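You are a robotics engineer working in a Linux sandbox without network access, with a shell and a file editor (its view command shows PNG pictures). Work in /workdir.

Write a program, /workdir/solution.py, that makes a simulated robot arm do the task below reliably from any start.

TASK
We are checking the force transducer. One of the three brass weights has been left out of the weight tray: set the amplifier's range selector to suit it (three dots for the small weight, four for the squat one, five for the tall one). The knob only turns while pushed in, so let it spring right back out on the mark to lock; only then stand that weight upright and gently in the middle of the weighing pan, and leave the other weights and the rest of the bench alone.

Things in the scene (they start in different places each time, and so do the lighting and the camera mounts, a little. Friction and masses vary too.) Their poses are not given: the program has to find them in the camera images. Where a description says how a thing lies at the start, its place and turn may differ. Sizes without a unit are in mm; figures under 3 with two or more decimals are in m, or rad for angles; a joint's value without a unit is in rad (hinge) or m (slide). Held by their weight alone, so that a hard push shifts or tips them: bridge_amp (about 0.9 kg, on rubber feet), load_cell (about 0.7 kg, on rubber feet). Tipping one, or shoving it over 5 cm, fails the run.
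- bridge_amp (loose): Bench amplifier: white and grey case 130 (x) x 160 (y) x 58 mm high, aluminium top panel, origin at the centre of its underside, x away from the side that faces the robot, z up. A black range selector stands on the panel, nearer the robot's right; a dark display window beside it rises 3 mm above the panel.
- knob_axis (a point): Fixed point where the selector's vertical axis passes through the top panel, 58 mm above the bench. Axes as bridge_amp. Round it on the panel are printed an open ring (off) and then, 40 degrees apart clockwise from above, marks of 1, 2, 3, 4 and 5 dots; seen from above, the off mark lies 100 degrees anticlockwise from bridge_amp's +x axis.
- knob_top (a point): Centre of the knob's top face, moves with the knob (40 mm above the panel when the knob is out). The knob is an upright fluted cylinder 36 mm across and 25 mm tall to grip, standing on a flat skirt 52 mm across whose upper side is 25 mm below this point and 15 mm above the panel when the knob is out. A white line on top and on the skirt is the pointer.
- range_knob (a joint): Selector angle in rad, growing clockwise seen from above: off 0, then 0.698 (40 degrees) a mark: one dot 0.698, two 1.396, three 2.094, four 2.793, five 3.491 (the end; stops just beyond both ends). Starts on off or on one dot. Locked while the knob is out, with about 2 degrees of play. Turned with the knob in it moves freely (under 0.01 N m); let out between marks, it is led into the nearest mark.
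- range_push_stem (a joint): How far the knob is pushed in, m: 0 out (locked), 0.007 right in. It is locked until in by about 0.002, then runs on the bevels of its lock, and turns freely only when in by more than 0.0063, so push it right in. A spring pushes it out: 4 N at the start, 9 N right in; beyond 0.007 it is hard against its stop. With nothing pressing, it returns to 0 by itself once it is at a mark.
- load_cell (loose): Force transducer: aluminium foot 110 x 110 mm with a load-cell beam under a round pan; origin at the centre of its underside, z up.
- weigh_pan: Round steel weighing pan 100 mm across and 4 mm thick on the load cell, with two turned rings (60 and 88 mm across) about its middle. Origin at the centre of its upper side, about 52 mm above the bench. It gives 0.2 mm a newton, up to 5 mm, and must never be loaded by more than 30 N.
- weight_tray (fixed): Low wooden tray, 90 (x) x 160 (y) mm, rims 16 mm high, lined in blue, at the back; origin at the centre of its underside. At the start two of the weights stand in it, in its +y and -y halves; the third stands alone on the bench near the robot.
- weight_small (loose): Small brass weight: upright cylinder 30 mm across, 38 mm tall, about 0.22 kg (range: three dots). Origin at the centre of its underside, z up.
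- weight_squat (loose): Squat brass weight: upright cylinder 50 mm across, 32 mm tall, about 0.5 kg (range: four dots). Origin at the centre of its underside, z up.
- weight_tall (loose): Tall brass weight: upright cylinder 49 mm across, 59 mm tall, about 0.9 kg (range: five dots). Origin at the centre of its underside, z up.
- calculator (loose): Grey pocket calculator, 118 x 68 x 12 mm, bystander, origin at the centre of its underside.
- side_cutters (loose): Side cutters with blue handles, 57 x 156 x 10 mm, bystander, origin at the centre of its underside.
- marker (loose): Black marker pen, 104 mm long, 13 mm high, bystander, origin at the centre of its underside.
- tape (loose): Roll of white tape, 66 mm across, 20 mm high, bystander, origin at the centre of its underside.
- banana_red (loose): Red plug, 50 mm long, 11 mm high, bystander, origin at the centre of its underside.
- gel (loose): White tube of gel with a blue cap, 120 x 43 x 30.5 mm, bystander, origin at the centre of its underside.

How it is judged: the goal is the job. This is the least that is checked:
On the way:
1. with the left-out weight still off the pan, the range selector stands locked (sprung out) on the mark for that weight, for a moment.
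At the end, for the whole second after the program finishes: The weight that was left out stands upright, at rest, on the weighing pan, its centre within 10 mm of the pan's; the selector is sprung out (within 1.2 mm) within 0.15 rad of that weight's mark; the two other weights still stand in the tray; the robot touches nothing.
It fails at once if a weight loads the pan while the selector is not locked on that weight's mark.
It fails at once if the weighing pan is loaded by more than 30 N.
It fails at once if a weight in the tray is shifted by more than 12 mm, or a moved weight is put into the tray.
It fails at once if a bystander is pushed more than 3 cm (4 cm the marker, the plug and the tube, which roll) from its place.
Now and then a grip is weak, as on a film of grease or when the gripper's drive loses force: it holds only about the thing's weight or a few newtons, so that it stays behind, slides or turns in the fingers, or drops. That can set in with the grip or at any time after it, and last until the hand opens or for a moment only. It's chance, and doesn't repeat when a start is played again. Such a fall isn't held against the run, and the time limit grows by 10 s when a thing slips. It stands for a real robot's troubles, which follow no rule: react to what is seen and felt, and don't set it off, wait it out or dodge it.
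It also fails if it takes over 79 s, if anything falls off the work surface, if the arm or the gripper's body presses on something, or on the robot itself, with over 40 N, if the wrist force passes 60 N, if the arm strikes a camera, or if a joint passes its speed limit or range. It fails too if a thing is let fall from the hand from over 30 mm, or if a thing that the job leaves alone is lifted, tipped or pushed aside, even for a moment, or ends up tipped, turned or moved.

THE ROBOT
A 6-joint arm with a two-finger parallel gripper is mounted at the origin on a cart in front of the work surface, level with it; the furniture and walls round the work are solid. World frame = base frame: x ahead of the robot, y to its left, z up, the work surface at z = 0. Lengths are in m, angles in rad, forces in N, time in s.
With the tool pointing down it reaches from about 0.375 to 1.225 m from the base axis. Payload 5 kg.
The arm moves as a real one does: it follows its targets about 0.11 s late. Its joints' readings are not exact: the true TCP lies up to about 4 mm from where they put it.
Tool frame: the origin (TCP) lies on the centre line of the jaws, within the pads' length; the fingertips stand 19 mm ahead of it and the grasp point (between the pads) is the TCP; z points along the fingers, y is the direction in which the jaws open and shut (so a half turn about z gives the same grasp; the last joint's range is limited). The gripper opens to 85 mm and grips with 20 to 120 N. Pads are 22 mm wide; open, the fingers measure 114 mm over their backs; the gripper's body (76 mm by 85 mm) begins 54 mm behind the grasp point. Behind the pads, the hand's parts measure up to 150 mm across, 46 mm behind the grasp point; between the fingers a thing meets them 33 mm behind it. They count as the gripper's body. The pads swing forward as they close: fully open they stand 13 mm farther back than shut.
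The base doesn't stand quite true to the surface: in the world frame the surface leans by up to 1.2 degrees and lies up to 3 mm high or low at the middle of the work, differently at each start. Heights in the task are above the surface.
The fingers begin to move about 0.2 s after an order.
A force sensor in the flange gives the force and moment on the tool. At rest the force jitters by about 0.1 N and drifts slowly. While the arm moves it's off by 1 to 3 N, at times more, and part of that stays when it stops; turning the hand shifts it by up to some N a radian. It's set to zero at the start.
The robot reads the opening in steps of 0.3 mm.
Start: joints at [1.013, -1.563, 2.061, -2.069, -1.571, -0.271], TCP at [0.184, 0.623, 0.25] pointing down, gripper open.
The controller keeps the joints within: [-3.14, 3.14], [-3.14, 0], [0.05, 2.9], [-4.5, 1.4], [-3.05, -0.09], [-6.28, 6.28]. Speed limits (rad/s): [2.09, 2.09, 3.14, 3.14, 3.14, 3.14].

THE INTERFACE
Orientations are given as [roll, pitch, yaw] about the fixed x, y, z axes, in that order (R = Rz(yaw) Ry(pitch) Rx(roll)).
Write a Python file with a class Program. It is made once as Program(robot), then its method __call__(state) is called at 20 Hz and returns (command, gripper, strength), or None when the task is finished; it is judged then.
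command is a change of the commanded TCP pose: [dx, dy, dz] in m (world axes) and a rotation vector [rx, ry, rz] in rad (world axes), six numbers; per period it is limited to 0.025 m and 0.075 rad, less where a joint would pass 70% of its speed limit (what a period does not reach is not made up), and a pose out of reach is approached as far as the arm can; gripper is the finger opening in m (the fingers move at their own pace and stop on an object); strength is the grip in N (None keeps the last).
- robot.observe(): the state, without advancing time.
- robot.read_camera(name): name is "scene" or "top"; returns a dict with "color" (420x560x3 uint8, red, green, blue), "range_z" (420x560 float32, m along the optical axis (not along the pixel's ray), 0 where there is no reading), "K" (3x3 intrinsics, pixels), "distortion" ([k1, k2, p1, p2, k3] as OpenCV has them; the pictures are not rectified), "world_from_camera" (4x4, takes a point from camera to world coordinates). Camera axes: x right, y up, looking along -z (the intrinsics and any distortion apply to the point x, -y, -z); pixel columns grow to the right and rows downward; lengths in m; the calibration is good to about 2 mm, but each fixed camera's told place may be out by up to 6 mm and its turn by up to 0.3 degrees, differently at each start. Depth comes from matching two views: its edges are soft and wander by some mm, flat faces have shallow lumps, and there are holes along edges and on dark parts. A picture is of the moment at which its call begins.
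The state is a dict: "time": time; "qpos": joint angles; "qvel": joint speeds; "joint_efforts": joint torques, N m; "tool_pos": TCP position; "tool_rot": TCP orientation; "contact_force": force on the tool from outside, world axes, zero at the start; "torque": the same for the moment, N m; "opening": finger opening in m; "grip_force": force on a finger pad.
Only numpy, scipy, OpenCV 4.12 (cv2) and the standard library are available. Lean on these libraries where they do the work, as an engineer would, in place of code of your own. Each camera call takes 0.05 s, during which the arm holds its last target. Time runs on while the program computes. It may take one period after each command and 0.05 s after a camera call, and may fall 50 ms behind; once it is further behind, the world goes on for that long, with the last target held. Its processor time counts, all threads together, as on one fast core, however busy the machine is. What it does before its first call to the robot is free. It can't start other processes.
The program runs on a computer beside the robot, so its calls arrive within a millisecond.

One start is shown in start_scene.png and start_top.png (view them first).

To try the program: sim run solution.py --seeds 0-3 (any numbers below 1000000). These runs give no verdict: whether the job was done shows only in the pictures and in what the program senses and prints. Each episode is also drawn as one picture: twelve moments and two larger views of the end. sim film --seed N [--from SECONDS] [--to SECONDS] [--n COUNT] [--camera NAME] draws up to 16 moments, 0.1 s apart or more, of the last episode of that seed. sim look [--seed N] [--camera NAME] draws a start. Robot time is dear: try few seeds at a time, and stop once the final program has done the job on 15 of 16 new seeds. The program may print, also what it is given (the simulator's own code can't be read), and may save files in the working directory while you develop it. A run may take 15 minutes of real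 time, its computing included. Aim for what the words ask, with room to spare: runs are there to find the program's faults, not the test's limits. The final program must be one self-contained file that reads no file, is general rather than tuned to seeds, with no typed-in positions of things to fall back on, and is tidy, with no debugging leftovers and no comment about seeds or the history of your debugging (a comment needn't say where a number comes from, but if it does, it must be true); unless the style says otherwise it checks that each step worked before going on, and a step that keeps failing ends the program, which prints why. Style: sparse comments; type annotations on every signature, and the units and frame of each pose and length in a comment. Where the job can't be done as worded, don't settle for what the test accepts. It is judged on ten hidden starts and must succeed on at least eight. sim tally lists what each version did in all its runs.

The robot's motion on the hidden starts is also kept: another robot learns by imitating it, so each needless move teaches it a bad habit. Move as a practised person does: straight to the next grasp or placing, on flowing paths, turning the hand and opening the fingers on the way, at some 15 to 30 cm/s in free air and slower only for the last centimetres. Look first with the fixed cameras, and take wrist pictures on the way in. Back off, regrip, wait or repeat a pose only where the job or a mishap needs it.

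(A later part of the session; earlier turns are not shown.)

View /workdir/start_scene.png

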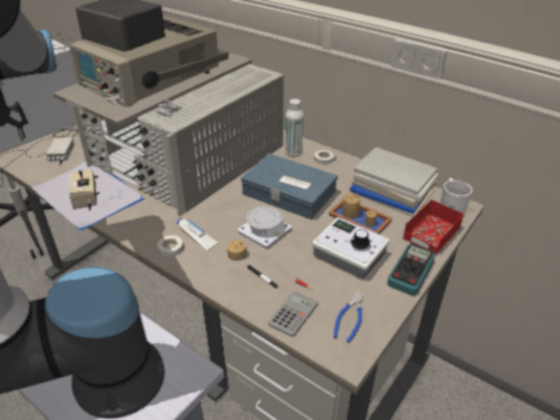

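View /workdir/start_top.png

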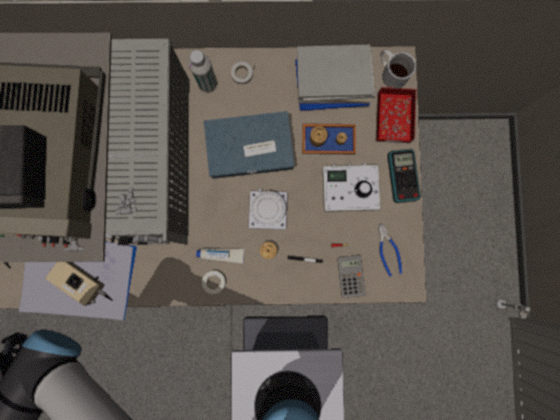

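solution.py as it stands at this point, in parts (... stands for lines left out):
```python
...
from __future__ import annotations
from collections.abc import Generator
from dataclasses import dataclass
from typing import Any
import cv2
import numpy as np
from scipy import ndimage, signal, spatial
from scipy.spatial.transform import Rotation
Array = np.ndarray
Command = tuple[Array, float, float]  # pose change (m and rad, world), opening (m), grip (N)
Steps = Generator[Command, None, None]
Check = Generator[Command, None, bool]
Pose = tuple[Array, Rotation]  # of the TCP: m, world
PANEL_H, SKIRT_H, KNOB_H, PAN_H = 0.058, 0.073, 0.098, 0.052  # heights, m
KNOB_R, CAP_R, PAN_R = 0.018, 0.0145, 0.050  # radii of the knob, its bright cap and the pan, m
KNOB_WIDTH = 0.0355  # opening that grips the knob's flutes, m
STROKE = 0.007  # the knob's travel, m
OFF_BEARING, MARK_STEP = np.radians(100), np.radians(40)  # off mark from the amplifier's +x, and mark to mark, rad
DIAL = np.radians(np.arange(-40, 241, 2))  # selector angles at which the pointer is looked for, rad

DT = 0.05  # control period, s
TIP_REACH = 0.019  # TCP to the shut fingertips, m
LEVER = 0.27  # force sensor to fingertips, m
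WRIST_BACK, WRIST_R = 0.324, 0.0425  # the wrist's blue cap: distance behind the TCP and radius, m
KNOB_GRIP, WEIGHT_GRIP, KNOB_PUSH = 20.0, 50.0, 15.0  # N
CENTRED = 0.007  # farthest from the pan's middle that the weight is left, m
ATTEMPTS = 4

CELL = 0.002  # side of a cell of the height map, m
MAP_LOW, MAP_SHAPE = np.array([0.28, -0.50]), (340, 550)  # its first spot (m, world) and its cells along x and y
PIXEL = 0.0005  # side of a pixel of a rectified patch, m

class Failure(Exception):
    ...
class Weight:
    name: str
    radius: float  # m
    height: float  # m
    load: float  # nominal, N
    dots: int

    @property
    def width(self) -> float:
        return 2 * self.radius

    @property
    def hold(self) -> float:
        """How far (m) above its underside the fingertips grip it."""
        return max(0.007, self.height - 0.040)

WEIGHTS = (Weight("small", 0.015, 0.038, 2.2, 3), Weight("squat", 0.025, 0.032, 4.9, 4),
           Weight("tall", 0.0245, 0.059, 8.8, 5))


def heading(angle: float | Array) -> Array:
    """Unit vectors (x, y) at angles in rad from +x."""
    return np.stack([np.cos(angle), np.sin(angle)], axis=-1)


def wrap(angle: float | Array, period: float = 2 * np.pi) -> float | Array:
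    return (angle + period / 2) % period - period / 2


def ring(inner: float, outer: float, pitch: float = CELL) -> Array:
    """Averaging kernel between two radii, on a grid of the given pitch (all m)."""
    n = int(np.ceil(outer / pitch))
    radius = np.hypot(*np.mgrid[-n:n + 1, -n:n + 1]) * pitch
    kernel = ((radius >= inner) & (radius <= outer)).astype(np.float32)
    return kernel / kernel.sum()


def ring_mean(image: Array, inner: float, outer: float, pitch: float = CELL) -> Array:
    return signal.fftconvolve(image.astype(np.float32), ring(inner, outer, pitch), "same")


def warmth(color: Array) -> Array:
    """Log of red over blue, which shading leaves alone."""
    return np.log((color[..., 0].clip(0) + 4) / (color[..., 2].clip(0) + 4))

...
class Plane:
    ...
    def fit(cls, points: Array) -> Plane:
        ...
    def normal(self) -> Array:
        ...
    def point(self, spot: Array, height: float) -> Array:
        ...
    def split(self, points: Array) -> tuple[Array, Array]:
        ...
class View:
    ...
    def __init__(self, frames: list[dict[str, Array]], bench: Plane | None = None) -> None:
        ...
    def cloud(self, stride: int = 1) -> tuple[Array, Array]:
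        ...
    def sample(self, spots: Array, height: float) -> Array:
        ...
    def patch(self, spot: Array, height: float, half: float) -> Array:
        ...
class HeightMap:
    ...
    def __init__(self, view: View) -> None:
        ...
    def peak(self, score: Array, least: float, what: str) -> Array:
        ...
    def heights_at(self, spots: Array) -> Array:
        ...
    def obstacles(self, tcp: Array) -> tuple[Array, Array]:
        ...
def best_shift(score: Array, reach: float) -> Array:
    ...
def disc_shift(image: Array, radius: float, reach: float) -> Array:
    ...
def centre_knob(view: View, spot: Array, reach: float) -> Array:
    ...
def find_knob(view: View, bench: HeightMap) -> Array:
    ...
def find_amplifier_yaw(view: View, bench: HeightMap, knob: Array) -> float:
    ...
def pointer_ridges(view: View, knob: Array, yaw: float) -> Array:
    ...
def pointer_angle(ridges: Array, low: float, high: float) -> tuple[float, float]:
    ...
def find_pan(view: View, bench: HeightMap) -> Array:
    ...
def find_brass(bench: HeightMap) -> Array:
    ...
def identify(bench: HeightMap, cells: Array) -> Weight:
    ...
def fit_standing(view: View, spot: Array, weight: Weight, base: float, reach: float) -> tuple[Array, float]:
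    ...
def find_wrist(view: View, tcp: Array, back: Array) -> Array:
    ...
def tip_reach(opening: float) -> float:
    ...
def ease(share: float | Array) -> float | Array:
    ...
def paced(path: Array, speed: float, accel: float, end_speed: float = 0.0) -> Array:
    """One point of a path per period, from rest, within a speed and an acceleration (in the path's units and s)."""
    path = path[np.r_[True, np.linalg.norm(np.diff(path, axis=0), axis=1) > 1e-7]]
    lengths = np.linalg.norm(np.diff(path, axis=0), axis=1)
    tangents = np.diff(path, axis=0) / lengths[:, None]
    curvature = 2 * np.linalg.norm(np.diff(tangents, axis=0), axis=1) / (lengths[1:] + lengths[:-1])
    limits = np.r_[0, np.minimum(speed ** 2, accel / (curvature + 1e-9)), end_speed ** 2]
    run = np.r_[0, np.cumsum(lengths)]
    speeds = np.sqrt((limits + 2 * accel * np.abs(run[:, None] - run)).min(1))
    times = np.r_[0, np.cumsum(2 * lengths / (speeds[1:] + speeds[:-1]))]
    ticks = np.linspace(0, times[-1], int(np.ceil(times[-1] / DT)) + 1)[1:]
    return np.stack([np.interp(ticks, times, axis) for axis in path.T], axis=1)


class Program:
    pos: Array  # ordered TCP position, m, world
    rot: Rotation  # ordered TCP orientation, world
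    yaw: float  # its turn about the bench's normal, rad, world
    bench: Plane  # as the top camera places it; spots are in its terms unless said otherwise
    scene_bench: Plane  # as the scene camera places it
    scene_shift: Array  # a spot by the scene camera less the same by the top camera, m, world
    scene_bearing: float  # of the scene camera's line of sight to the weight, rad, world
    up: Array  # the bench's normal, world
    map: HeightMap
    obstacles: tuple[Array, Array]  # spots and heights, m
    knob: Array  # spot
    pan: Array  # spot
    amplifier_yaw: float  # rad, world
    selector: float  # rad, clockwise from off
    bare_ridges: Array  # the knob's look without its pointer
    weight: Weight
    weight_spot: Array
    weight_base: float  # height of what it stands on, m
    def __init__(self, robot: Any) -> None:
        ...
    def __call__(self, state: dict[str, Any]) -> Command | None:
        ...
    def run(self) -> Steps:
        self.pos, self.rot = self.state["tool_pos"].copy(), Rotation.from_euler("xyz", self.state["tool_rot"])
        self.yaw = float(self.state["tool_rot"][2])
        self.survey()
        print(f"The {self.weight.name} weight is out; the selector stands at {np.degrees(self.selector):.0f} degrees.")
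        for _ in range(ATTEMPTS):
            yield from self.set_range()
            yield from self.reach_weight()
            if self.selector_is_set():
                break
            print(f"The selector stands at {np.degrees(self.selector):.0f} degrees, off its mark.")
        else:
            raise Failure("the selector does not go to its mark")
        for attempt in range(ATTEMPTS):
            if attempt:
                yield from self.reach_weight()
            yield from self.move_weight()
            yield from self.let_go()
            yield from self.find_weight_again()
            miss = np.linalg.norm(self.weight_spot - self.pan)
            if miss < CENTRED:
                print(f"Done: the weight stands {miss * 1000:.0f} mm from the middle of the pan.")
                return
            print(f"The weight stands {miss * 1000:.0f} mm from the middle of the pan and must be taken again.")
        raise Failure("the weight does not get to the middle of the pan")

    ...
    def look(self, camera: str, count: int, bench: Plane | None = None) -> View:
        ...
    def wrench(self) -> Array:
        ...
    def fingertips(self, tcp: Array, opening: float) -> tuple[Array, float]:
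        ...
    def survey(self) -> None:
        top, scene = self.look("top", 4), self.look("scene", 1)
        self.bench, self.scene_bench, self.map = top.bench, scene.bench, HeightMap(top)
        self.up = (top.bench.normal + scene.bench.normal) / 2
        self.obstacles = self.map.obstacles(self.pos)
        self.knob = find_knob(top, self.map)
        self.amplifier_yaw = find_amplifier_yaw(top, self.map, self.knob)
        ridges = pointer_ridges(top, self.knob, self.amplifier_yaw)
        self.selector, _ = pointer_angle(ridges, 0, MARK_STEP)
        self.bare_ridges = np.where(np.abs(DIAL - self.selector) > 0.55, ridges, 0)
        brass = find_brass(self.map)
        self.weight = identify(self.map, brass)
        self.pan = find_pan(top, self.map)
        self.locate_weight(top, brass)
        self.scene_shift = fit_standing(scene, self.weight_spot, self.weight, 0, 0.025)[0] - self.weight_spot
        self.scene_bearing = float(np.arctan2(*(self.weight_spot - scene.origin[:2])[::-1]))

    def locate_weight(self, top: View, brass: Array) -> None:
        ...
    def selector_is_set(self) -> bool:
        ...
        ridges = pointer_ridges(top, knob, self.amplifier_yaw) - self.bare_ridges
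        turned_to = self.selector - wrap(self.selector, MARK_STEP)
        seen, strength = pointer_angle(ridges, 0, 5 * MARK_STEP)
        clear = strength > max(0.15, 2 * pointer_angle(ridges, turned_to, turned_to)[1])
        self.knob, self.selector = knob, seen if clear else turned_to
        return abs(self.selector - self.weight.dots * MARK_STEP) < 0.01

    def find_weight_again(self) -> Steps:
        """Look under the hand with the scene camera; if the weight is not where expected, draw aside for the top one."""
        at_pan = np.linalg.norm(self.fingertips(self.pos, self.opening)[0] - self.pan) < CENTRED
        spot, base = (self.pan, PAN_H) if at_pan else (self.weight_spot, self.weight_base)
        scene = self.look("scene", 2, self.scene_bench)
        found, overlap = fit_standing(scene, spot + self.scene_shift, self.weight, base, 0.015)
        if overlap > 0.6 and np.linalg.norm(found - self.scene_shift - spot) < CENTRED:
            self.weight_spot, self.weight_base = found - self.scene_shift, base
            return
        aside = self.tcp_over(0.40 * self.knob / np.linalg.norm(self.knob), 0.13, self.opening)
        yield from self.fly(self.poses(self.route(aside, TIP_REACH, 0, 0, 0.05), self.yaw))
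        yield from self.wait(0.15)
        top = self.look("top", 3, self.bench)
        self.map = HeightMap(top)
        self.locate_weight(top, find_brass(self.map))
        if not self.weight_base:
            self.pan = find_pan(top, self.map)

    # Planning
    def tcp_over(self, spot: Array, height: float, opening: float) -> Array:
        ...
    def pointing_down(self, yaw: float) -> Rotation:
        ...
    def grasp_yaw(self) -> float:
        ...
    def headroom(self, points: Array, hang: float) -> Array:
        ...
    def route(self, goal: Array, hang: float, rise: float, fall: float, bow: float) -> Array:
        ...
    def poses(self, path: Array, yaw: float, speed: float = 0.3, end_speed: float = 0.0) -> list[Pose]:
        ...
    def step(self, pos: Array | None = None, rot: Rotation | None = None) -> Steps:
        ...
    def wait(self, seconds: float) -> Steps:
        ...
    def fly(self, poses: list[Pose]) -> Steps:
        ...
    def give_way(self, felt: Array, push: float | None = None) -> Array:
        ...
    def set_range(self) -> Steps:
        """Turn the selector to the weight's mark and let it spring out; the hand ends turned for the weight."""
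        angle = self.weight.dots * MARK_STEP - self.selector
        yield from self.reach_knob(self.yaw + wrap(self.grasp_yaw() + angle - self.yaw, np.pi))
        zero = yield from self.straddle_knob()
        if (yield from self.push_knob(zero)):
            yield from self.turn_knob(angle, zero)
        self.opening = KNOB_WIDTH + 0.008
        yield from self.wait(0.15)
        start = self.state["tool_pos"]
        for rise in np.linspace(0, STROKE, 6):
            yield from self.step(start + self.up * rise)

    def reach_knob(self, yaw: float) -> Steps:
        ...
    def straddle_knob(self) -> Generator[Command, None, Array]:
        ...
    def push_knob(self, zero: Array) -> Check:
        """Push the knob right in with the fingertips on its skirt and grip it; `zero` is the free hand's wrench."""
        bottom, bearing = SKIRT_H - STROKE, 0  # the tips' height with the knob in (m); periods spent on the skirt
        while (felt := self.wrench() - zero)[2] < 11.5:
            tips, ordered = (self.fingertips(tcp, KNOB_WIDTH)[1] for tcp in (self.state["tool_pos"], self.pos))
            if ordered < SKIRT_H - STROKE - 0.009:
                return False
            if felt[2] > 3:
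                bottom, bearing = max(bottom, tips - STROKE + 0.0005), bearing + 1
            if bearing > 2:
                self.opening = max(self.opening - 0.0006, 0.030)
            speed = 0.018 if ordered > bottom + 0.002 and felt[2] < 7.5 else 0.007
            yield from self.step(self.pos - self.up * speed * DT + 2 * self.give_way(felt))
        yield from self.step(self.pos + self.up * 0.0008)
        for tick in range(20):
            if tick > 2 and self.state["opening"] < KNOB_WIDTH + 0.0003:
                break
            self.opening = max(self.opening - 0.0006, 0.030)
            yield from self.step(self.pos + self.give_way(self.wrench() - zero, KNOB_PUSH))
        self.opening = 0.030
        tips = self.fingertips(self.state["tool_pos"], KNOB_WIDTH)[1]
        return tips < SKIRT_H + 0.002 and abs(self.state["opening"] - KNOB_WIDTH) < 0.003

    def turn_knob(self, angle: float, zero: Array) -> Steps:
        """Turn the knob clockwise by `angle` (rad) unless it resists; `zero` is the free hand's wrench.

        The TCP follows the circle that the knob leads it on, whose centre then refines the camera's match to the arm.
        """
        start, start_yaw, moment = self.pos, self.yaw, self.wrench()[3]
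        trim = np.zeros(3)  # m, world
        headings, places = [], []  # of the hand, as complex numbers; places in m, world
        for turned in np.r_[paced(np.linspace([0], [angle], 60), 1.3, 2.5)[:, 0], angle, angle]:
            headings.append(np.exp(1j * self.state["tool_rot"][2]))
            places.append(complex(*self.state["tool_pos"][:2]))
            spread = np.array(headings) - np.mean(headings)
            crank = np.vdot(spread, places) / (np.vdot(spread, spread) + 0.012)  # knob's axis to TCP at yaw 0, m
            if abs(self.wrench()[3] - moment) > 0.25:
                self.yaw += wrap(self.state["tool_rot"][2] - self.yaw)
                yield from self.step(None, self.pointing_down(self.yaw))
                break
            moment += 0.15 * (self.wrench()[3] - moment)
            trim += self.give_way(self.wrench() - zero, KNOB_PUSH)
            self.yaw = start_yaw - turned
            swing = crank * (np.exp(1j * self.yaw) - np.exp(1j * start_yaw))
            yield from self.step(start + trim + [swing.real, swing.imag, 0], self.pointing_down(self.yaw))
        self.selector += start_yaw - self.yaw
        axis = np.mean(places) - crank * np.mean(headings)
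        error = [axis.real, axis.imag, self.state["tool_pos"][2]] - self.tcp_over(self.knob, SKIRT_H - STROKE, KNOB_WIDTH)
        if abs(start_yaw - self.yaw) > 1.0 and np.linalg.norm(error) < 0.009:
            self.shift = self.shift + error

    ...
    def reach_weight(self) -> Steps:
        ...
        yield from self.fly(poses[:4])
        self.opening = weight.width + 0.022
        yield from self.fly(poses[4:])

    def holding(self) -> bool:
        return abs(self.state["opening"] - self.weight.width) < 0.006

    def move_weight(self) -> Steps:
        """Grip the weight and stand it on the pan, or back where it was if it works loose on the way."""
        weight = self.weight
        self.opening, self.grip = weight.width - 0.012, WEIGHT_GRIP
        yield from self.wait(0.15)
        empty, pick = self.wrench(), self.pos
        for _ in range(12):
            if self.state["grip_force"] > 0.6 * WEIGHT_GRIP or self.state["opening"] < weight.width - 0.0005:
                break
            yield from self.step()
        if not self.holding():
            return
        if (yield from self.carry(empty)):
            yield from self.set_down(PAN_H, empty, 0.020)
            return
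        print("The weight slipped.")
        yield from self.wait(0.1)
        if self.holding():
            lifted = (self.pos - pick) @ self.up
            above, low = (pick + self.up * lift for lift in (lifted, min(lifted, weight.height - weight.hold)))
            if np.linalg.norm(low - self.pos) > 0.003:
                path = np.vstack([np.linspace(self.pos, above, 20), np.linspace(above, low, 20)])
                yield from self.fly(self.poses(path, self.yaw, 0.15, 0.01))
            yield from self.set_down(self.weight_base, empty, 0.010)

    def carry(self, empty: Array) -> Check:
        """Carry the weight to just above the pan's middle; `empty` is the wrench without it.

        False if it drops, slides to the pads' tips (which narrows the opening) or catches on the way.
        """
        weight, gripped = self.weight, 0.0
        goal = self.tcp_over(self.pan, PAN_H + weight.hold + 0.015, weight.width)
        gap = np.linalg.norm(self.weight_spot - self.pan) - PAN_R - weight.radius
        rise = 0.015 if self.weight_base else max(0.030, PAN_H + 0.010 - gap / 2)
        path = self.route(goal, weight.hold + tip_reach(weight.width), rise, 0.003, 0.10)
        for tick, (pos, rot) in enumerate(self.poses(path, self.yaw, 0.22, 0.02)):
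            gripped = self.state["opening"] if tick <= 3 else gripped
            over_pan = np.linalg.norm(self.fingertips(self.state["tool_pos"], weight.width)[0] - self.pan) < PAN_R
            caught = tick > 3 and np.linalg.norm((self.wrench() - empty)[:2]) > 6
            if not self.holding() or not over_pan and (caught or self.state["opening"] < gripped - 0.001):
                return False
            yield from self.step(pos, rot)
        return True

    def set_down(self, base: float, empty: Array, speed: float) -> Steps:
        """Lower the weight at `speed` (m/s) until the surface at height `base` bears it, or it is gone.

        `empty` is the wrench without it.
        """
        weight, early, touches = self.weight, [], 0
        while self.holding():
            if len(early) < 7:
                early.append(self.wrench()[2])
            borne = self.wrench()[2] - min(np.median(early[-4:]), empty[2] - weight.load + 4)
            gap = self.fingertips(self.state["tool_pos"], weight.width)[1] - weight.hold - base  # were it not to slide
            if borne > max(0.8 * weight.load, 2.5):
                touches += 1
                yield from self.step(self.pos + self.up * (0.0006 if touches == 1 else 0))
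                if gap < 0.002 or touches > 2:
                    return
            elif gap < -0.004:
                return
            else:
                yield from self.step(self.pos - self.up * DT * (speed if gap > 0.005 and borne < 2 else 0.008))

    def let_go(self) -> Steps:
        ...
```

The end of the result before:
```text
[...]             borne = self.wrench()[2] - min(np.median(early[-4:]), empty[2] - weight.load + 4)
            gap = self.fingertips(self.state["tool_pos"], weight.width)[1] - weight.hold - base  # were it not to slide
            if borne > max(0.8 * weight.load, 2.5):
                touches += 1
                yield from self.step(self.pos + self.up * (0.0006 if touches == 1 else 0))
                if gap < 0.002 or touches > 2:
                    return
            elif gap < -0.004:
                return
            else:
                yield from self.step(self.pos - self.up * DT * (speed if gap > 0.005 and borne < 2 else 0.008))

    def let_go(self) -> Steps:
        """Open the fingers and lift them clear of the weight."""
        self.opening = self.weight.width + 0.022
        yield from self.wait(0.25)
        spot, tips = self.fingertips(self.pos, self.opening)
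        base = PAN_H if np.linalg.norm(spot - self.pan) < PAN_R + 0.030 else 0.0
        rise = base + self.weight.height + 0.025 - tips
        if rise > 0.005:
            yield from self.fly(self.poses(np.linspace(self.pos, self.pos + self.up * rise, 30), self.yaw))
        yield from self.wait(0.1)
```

```bash
cd /workdir; python3 - <<'E'
s=open('solution.py').read()
def rep(a,b):
    global s
    assert s.count(a)==1,a
    s=s.replace(a,b)
rep("self.pos + self.up * 0.0008)","self.pos + self.up * 0.0006)")
a=s.index("            yield from self.move_weight()");b=s.index('        raise Failure("the weight does not get')
s=s[:a]+'''            clean = yield from self.move_weight()
            yield from self.let_go()
            if (yield from self.weight_is_placed(clean)):
                print(f"Done: the weight is seen {self.miss() * 1000:.0f} mm from the middle of the pan.")
                return
            print(f"The weight stands {self.miss() * 1000:.0f} mm from the middle of the pan.")
'''+s[b:]
a=s.index("    def find_weight_again");b=s.index("        aside = self.tcp_over(0.40")
s=s[:a]+'''    def miss(self) -> float:
        """Distance (m) from the weight to the middle of the pan."""
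        return float(np.linalg.norm(self.weight_spot - self.pan))

    def weight_is_placed(self, clean: bool) -> Check:
        """Look under the hand with the scene camera; if the weight is not where expected, draw aside for the top one.

        The scene camera is the coarser, so it gets more leeway after a set-down that felt `clean`.
        """
        at_pan = np.linalg.norm(self.fingertips(self.pos, self.opening)[0] - self.pan) < CENTRED
        spot, base = (self.pan, PAN_H) if at_pan else (self.weight_spot, self.weight_base)
        scene = self.look("scene", 2, self.scene_bench)
        found, overlap = fit_standing(scene, spot + self.scene_shift, self.weight, base, 0.015)
        if overlap > 0.6 and np.linalg.norm(found - self.scene_shift - spot) < (0.009 if clean else 0.006):
            self.weight_spot, self.weight_base = found - self.scene_shift, base
            return bool(at_pan)
'''+s[b:]
rep('''            self.pan = find_pan(top, self.map)

''','''            self.pan = find_pan(top, self.map)
        return self.miss() < CENTRED

''')
rep("CENTRED = 0.007  # farthest from the pan's middle that the weight is left, m","CENTRED = 0.007  # a weight that the top camera sees farther than this from the pan's middle is taken again, m")
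rep('''        yield from self.reach_knob(self.yaw + wrap(self.grasp_yaw() + angle - self.yaw, np.pi))
''','''        turn = wrap(self.grasp_yaw() + angle - self.yaw, np.pi)
        if self.state["qpos"][5] - turn + angle > 5.0:  # the last joint would run out of range
            turn += np.pi
        yield from self.reach_knob(self.yaw + turn)
''')
rep('''        error = [axis.real, axis.imag, self.state["tool_pos"][2]] - self.tcp_over(self.knob, SKIRT_H - STROKE, KNOB_WIDTH)
''','''        expected = self.tcp_over(self.knob, SKIRT_H - STROKE, KNOB_WIDTH)
        error = np.array([axis.real, axis.imag, self.state["tool_pos"][2]]) - expected
''')
rep('''    def move_weight(self) -> Steps:
        """Grip the weight and stand it on the pan, or back where it was if it works loose on the way."""''','''    def move_weight(self) -> Check:
        """Grip the weight and stand it on the pan, or back where it was if it works loose; True if all went well."""''')
rep('''        if not self.holding():
            return
        if (yield from self.carry(empty)):
            yield from self.set_down(PAN_H, empty, 0.020)
            return
''','''        if not self.holding():
            print("The fingers missed the weight.")
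            return False
        if (yield from self.carry(empty)):
            return (yield from self.set_down(PAN_H, empty, 0.020))
''')
rep('''self.weight_base, empty, 0.010)
''','''self.weight_base, empty, 0.010)
        return False
''')
rep("speed: float) -> Steps:\n        \"\"\"Lower","speed: float) -> Check:\n        \"\"\"Lower")
rep("        `empty` is the wrench without it.\n        \"\"\"\n        weight, early","        `empty` is the wrench without it. True if it touched down at the height where it should.\n        \"\"\"\n        weight, early")
rep('''touches > 2:
                    return
            elif gap < -0.004:
                return
''','''touches > 2:
                    return abs(gap) < 0.003
            elif gap < -0.004:
                break
''')
rep('''borne < 2 else 0.008))
''','''borne < 2 else 0.008))
        return False
''')
rep('''            if not self.holding() or not over_pan and (caught or self.state["opening"] < gripped - 0.001):''','''            if not self.holding() or (not over_pan and (caught or self.state["opening"] < gripped - 0.001)):''')
rep('''    def width(self) -> float:
''','''    def width(self) -> float:
        """Diameter, m."""
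''')
rep('''def wrap(angle: float | Array, period: float = 2 * np.pi) -> float | Array:
''','''def wrap(angle: float | Array, period: float = 2 * np.pi) -> float | Array:
    """The angle within half a period of zero, rad."""
''')
rep('''pitch: float = CELL) -> Array:
    return signal''','''pitch: float = CELL) -> Array:
    """Each pixel's mean over a ring round it; radii and pixel pitch in m."""
    return signal''')
rep("    weight_spot: Array\n","    weight_spot: Array  # spot\n")
open('solution.py','w').write(s)
E
awk 'length>120{print FNR": "$0}' solution.py; grep -n DBG solution.py; sim run solution.py --seeds 100-107 | tee f1.txt | grep -v printed
```

```text
seed 100: ran (15.47 s, 0.07 s of it while the program computed)
  peaks (forces smoothed over 0.04 s; joint_speed as a share of its limit): {'wrist_N': 21.92, 'joint_speed': 0.41}
    The small weight is out; the selector stands at 40 degrees.
    Done: the weight is seen 1 mm from the middle of the pan.
seed 101: ran (16.67 s, 0.17 s of it while the program computed)
  peaks (forces smoothed over 0.04 s; joint_speed as a share of its limit): {'wrist_N': 22.63, 'joint_speed': 0.47}
    The squat weight is out; the selector stands at 40 degrees.
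    Done: the weight is seen 2 mm from the middle of the pan.
seed 102: ran (18.17 s, 0.12 s of it while the program computed)
  peaks (forces smoothed over 0.04 s; joint_speed as a share of its limit): {'wrist_N': 22.34, 'joint_speed': 0.41}
    The tall weight is out; the selector stands at 0 degrees.
    Done: the weight is seen 2 mm from the middle of the pan.
seed 103: ran (18.32 s, 0.17 s of it while the program computed)
  peaks (forces smoothed over 0.04 s; joint_speed as a share of its limit): {'wrist_N': 22.09, 'joint_speed': 0.41}
    The tall weight is out; the selector stands at 0 degrees.
    Done: the weight is seen 6 mm from the middle of the pan.
seed 104: ran (16.67 s, 0.17 s of it while the program computed)
  peaks (forces smoothed over 0.04 s; joint_speed as a share of its limit): {'wrist_N': 23.66, 'joint_speed': 0.5}
    The small weight is out; the selector stands at 0 degrees.
    Done: the weight is seen 3 mm from the middle of the pan.
seed 105: ran (18.26 s, 0.16 s of it while the program computed)
  peaks (forces smoothed over 0.04 s; joint_speed as a share of its limit): {'wrist_N': 25.21, 'joint_speed': 0.41}
    The squat weight is out; the selector stands at 20 degrees.
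    The weight slipped.
    The weight stands 132 mm from the middle of the pan.
    Done: the weight is seen 2 mm from the middle of the pan.
seed 106: ran (15.67 s, 0.17 s of it while the program computed)
  peaks (forces smoothed over 0.04 s; joint_speed as a share of its limit): {'wrist_N': 18.11, 'joint_speed': 0.41}
    The small weight is out; the selector stands at 40 degrees.
    Done: the weight is seen 3 mm from the middle of the pan.
seed 107: ran (17.31 s, 0.06 s of it while the program computed)
  peaks (forces smoothed over 0.04 s; joint_speed as a share of its limit): {'wrist_N': 23.95, 'joint_speed': 0.41}
    The tall weight is out; the selector stands at 40 degrees.
    Done: the weight is seen 0 mm from the middle of the pan.
seed 100 drawn, picture: /workdir/pics/film_71_100.png
seed 101 drawn, picture: /workdir/pics/film_71_101.png
seed 102 drawn, picture: /workdir/pics/film_71_102.png
seed 103 drawn, picture: /workdir/pics/film_71_103.png
seed 104 drawn, picture: /workdir/pics/film_71_104.png
seed 105 drawn, picture: /workdir/pics/film_71_105.png
seed 106 drawn, picture: /workdir/pics/film_71_106.png
seed 107 drawn, picture: /workdir/pics/film_71_107.png
8 run
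```

View /workdir/pics/film_71_105.png

```bash
cd /workdir; sim run solution.py --seeds 108-115 | tee f2.txt | grep -v -e printed -e drawn; cat > ends.py <<'E'
import cv2,numpy as np,re,sys
fs=re.findall(r'seed (\d+) drawn, picture: (\S+)',open(sys.argv[1]).read());ims=[]
for s,f in fs:
    i=cv2.imread(f);a=cv2.resize(i[780:1000,220:460],None,fx=2,fy=2,interpolation=cv2.INTER_CUBIC);b=cv2.resize(i[830:1020,800:1040],None,fx=2,fy=2,interpolation=cv2.INTER_CUBIC)
    cv2.putText(a,s,(5,25),0,.9,(0,255,255),2);ims.append(np.vstack([a,b]))
cv2.imwrite(sys.argv[2],np.vstack([np.hstack(ims[:4]),np.hstack(ims[4:])]))
E
python3 ends.py f1.txt e1.png; python3 ends.py f2.txt e2.png
```

View /workdir/e1.png

View /workdir/e2.png

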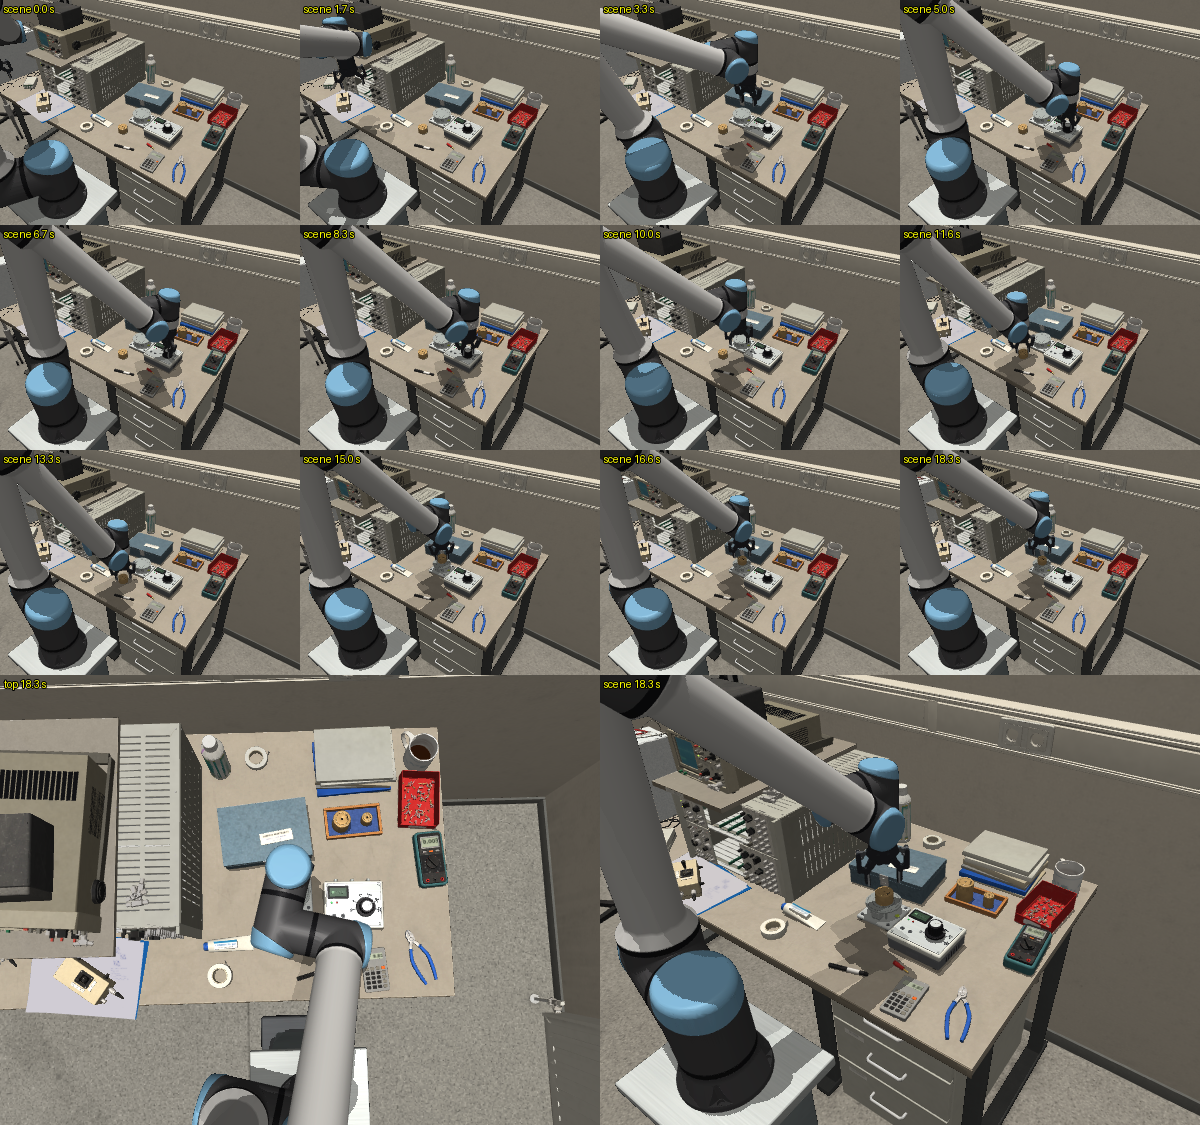

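```text
seed 108: ran (17.14 s, 0.19 s of it while the program computed)
  peaks (forces smoothed over 0.04 s; joint_speed as a share of its limit): {'wrist_N': 20.55, 'joint_speed': 0.41}
    The tall weight is out; the selector stands at 40 degrees.
    Done: the weight is seen 2 mm from the middle of the pan.
seed 109: ran (16.22 s, 0.17 s of it while the program computed)
  peaks (forces smoothed over 0.04 s; joint_speed as a share of its limit): {'wrist_N': 19.25, 'joint_speed': 0.41}
    The squat weight is out; the selector stands at 40 degrees.
    Done: the weight is seen 3 mm from the middle of the pan.
seed 110: ran (17.05 s, 0.2 s of it while the program computed)
  peaks (forces smoothed over 0.04 s; joint_speed as a share of its limit): {'wrist_N': 26.04, 'joint_speed': 0.41}
    The tall weight is out; the selector stands at 40 degrees.
    Done: the weight is seen 0 mm from the middle of the pan.
seed 111: ran (17.57 s, 0.17 s of it while the program computed)
  peaks (forces smoothed over 0.04 s; joint_speed as a share of its limit): {'wrist_N': 20.21, 'joint_speed': 0.41}
    The tall weight is out; the selector stands at 0 degrees.
    Done: the weight is seen 1 mm from the middle of the pan.
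seed 112: ran (16.29 s, 0.19 s of it while the program computed)
  peaks (forces smoothed over 0.04 s; joint_speed as a share of its limit): {'wrist_N': 19.89, 'joint_speed': 0.51}
    The squat weight is out; the selector stands at 40 degrees.
    Done: the weight is seen 2 mm from the middle of the pan.
seed 113: ran (17.41 s, 0.16 s of it while the program computed)
  peaks (forces smoothed over 0.04 s; joint_speed as a share of its limit): {'wrist_N': 20.01, 'joint_speed': 0.41}
    The tall weight is out; the selector stands at 40 degrees.
    Done: the weight is seen 1 mm from the middle of the pan.
seed 114: ran (16.96 s, 0.16 s of it while the program computed)
  peaks (forces smoothed over 0.04 s; joint_speed as a share of its limit): {'wrist_N': 21.13, 'joint_speed': 0.41}
    The squat weight is out; the selector stands at 0 degrees.
    Done: the weight is seen 1 mm from the middle of the pan.
seed 115: ran (16.27 s, 0.17 s of it while the program computed)
  peaks (forces smoothed over 0.04 s; joint_speed as a share of its limit): {'wrist_N': 20.09, 'joint_speed': 0.51}
    The small weight is out; the selector stands at 0 degrees.
    Done: the weight is seen 3 mm from the middle of the pan.
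8 run
```

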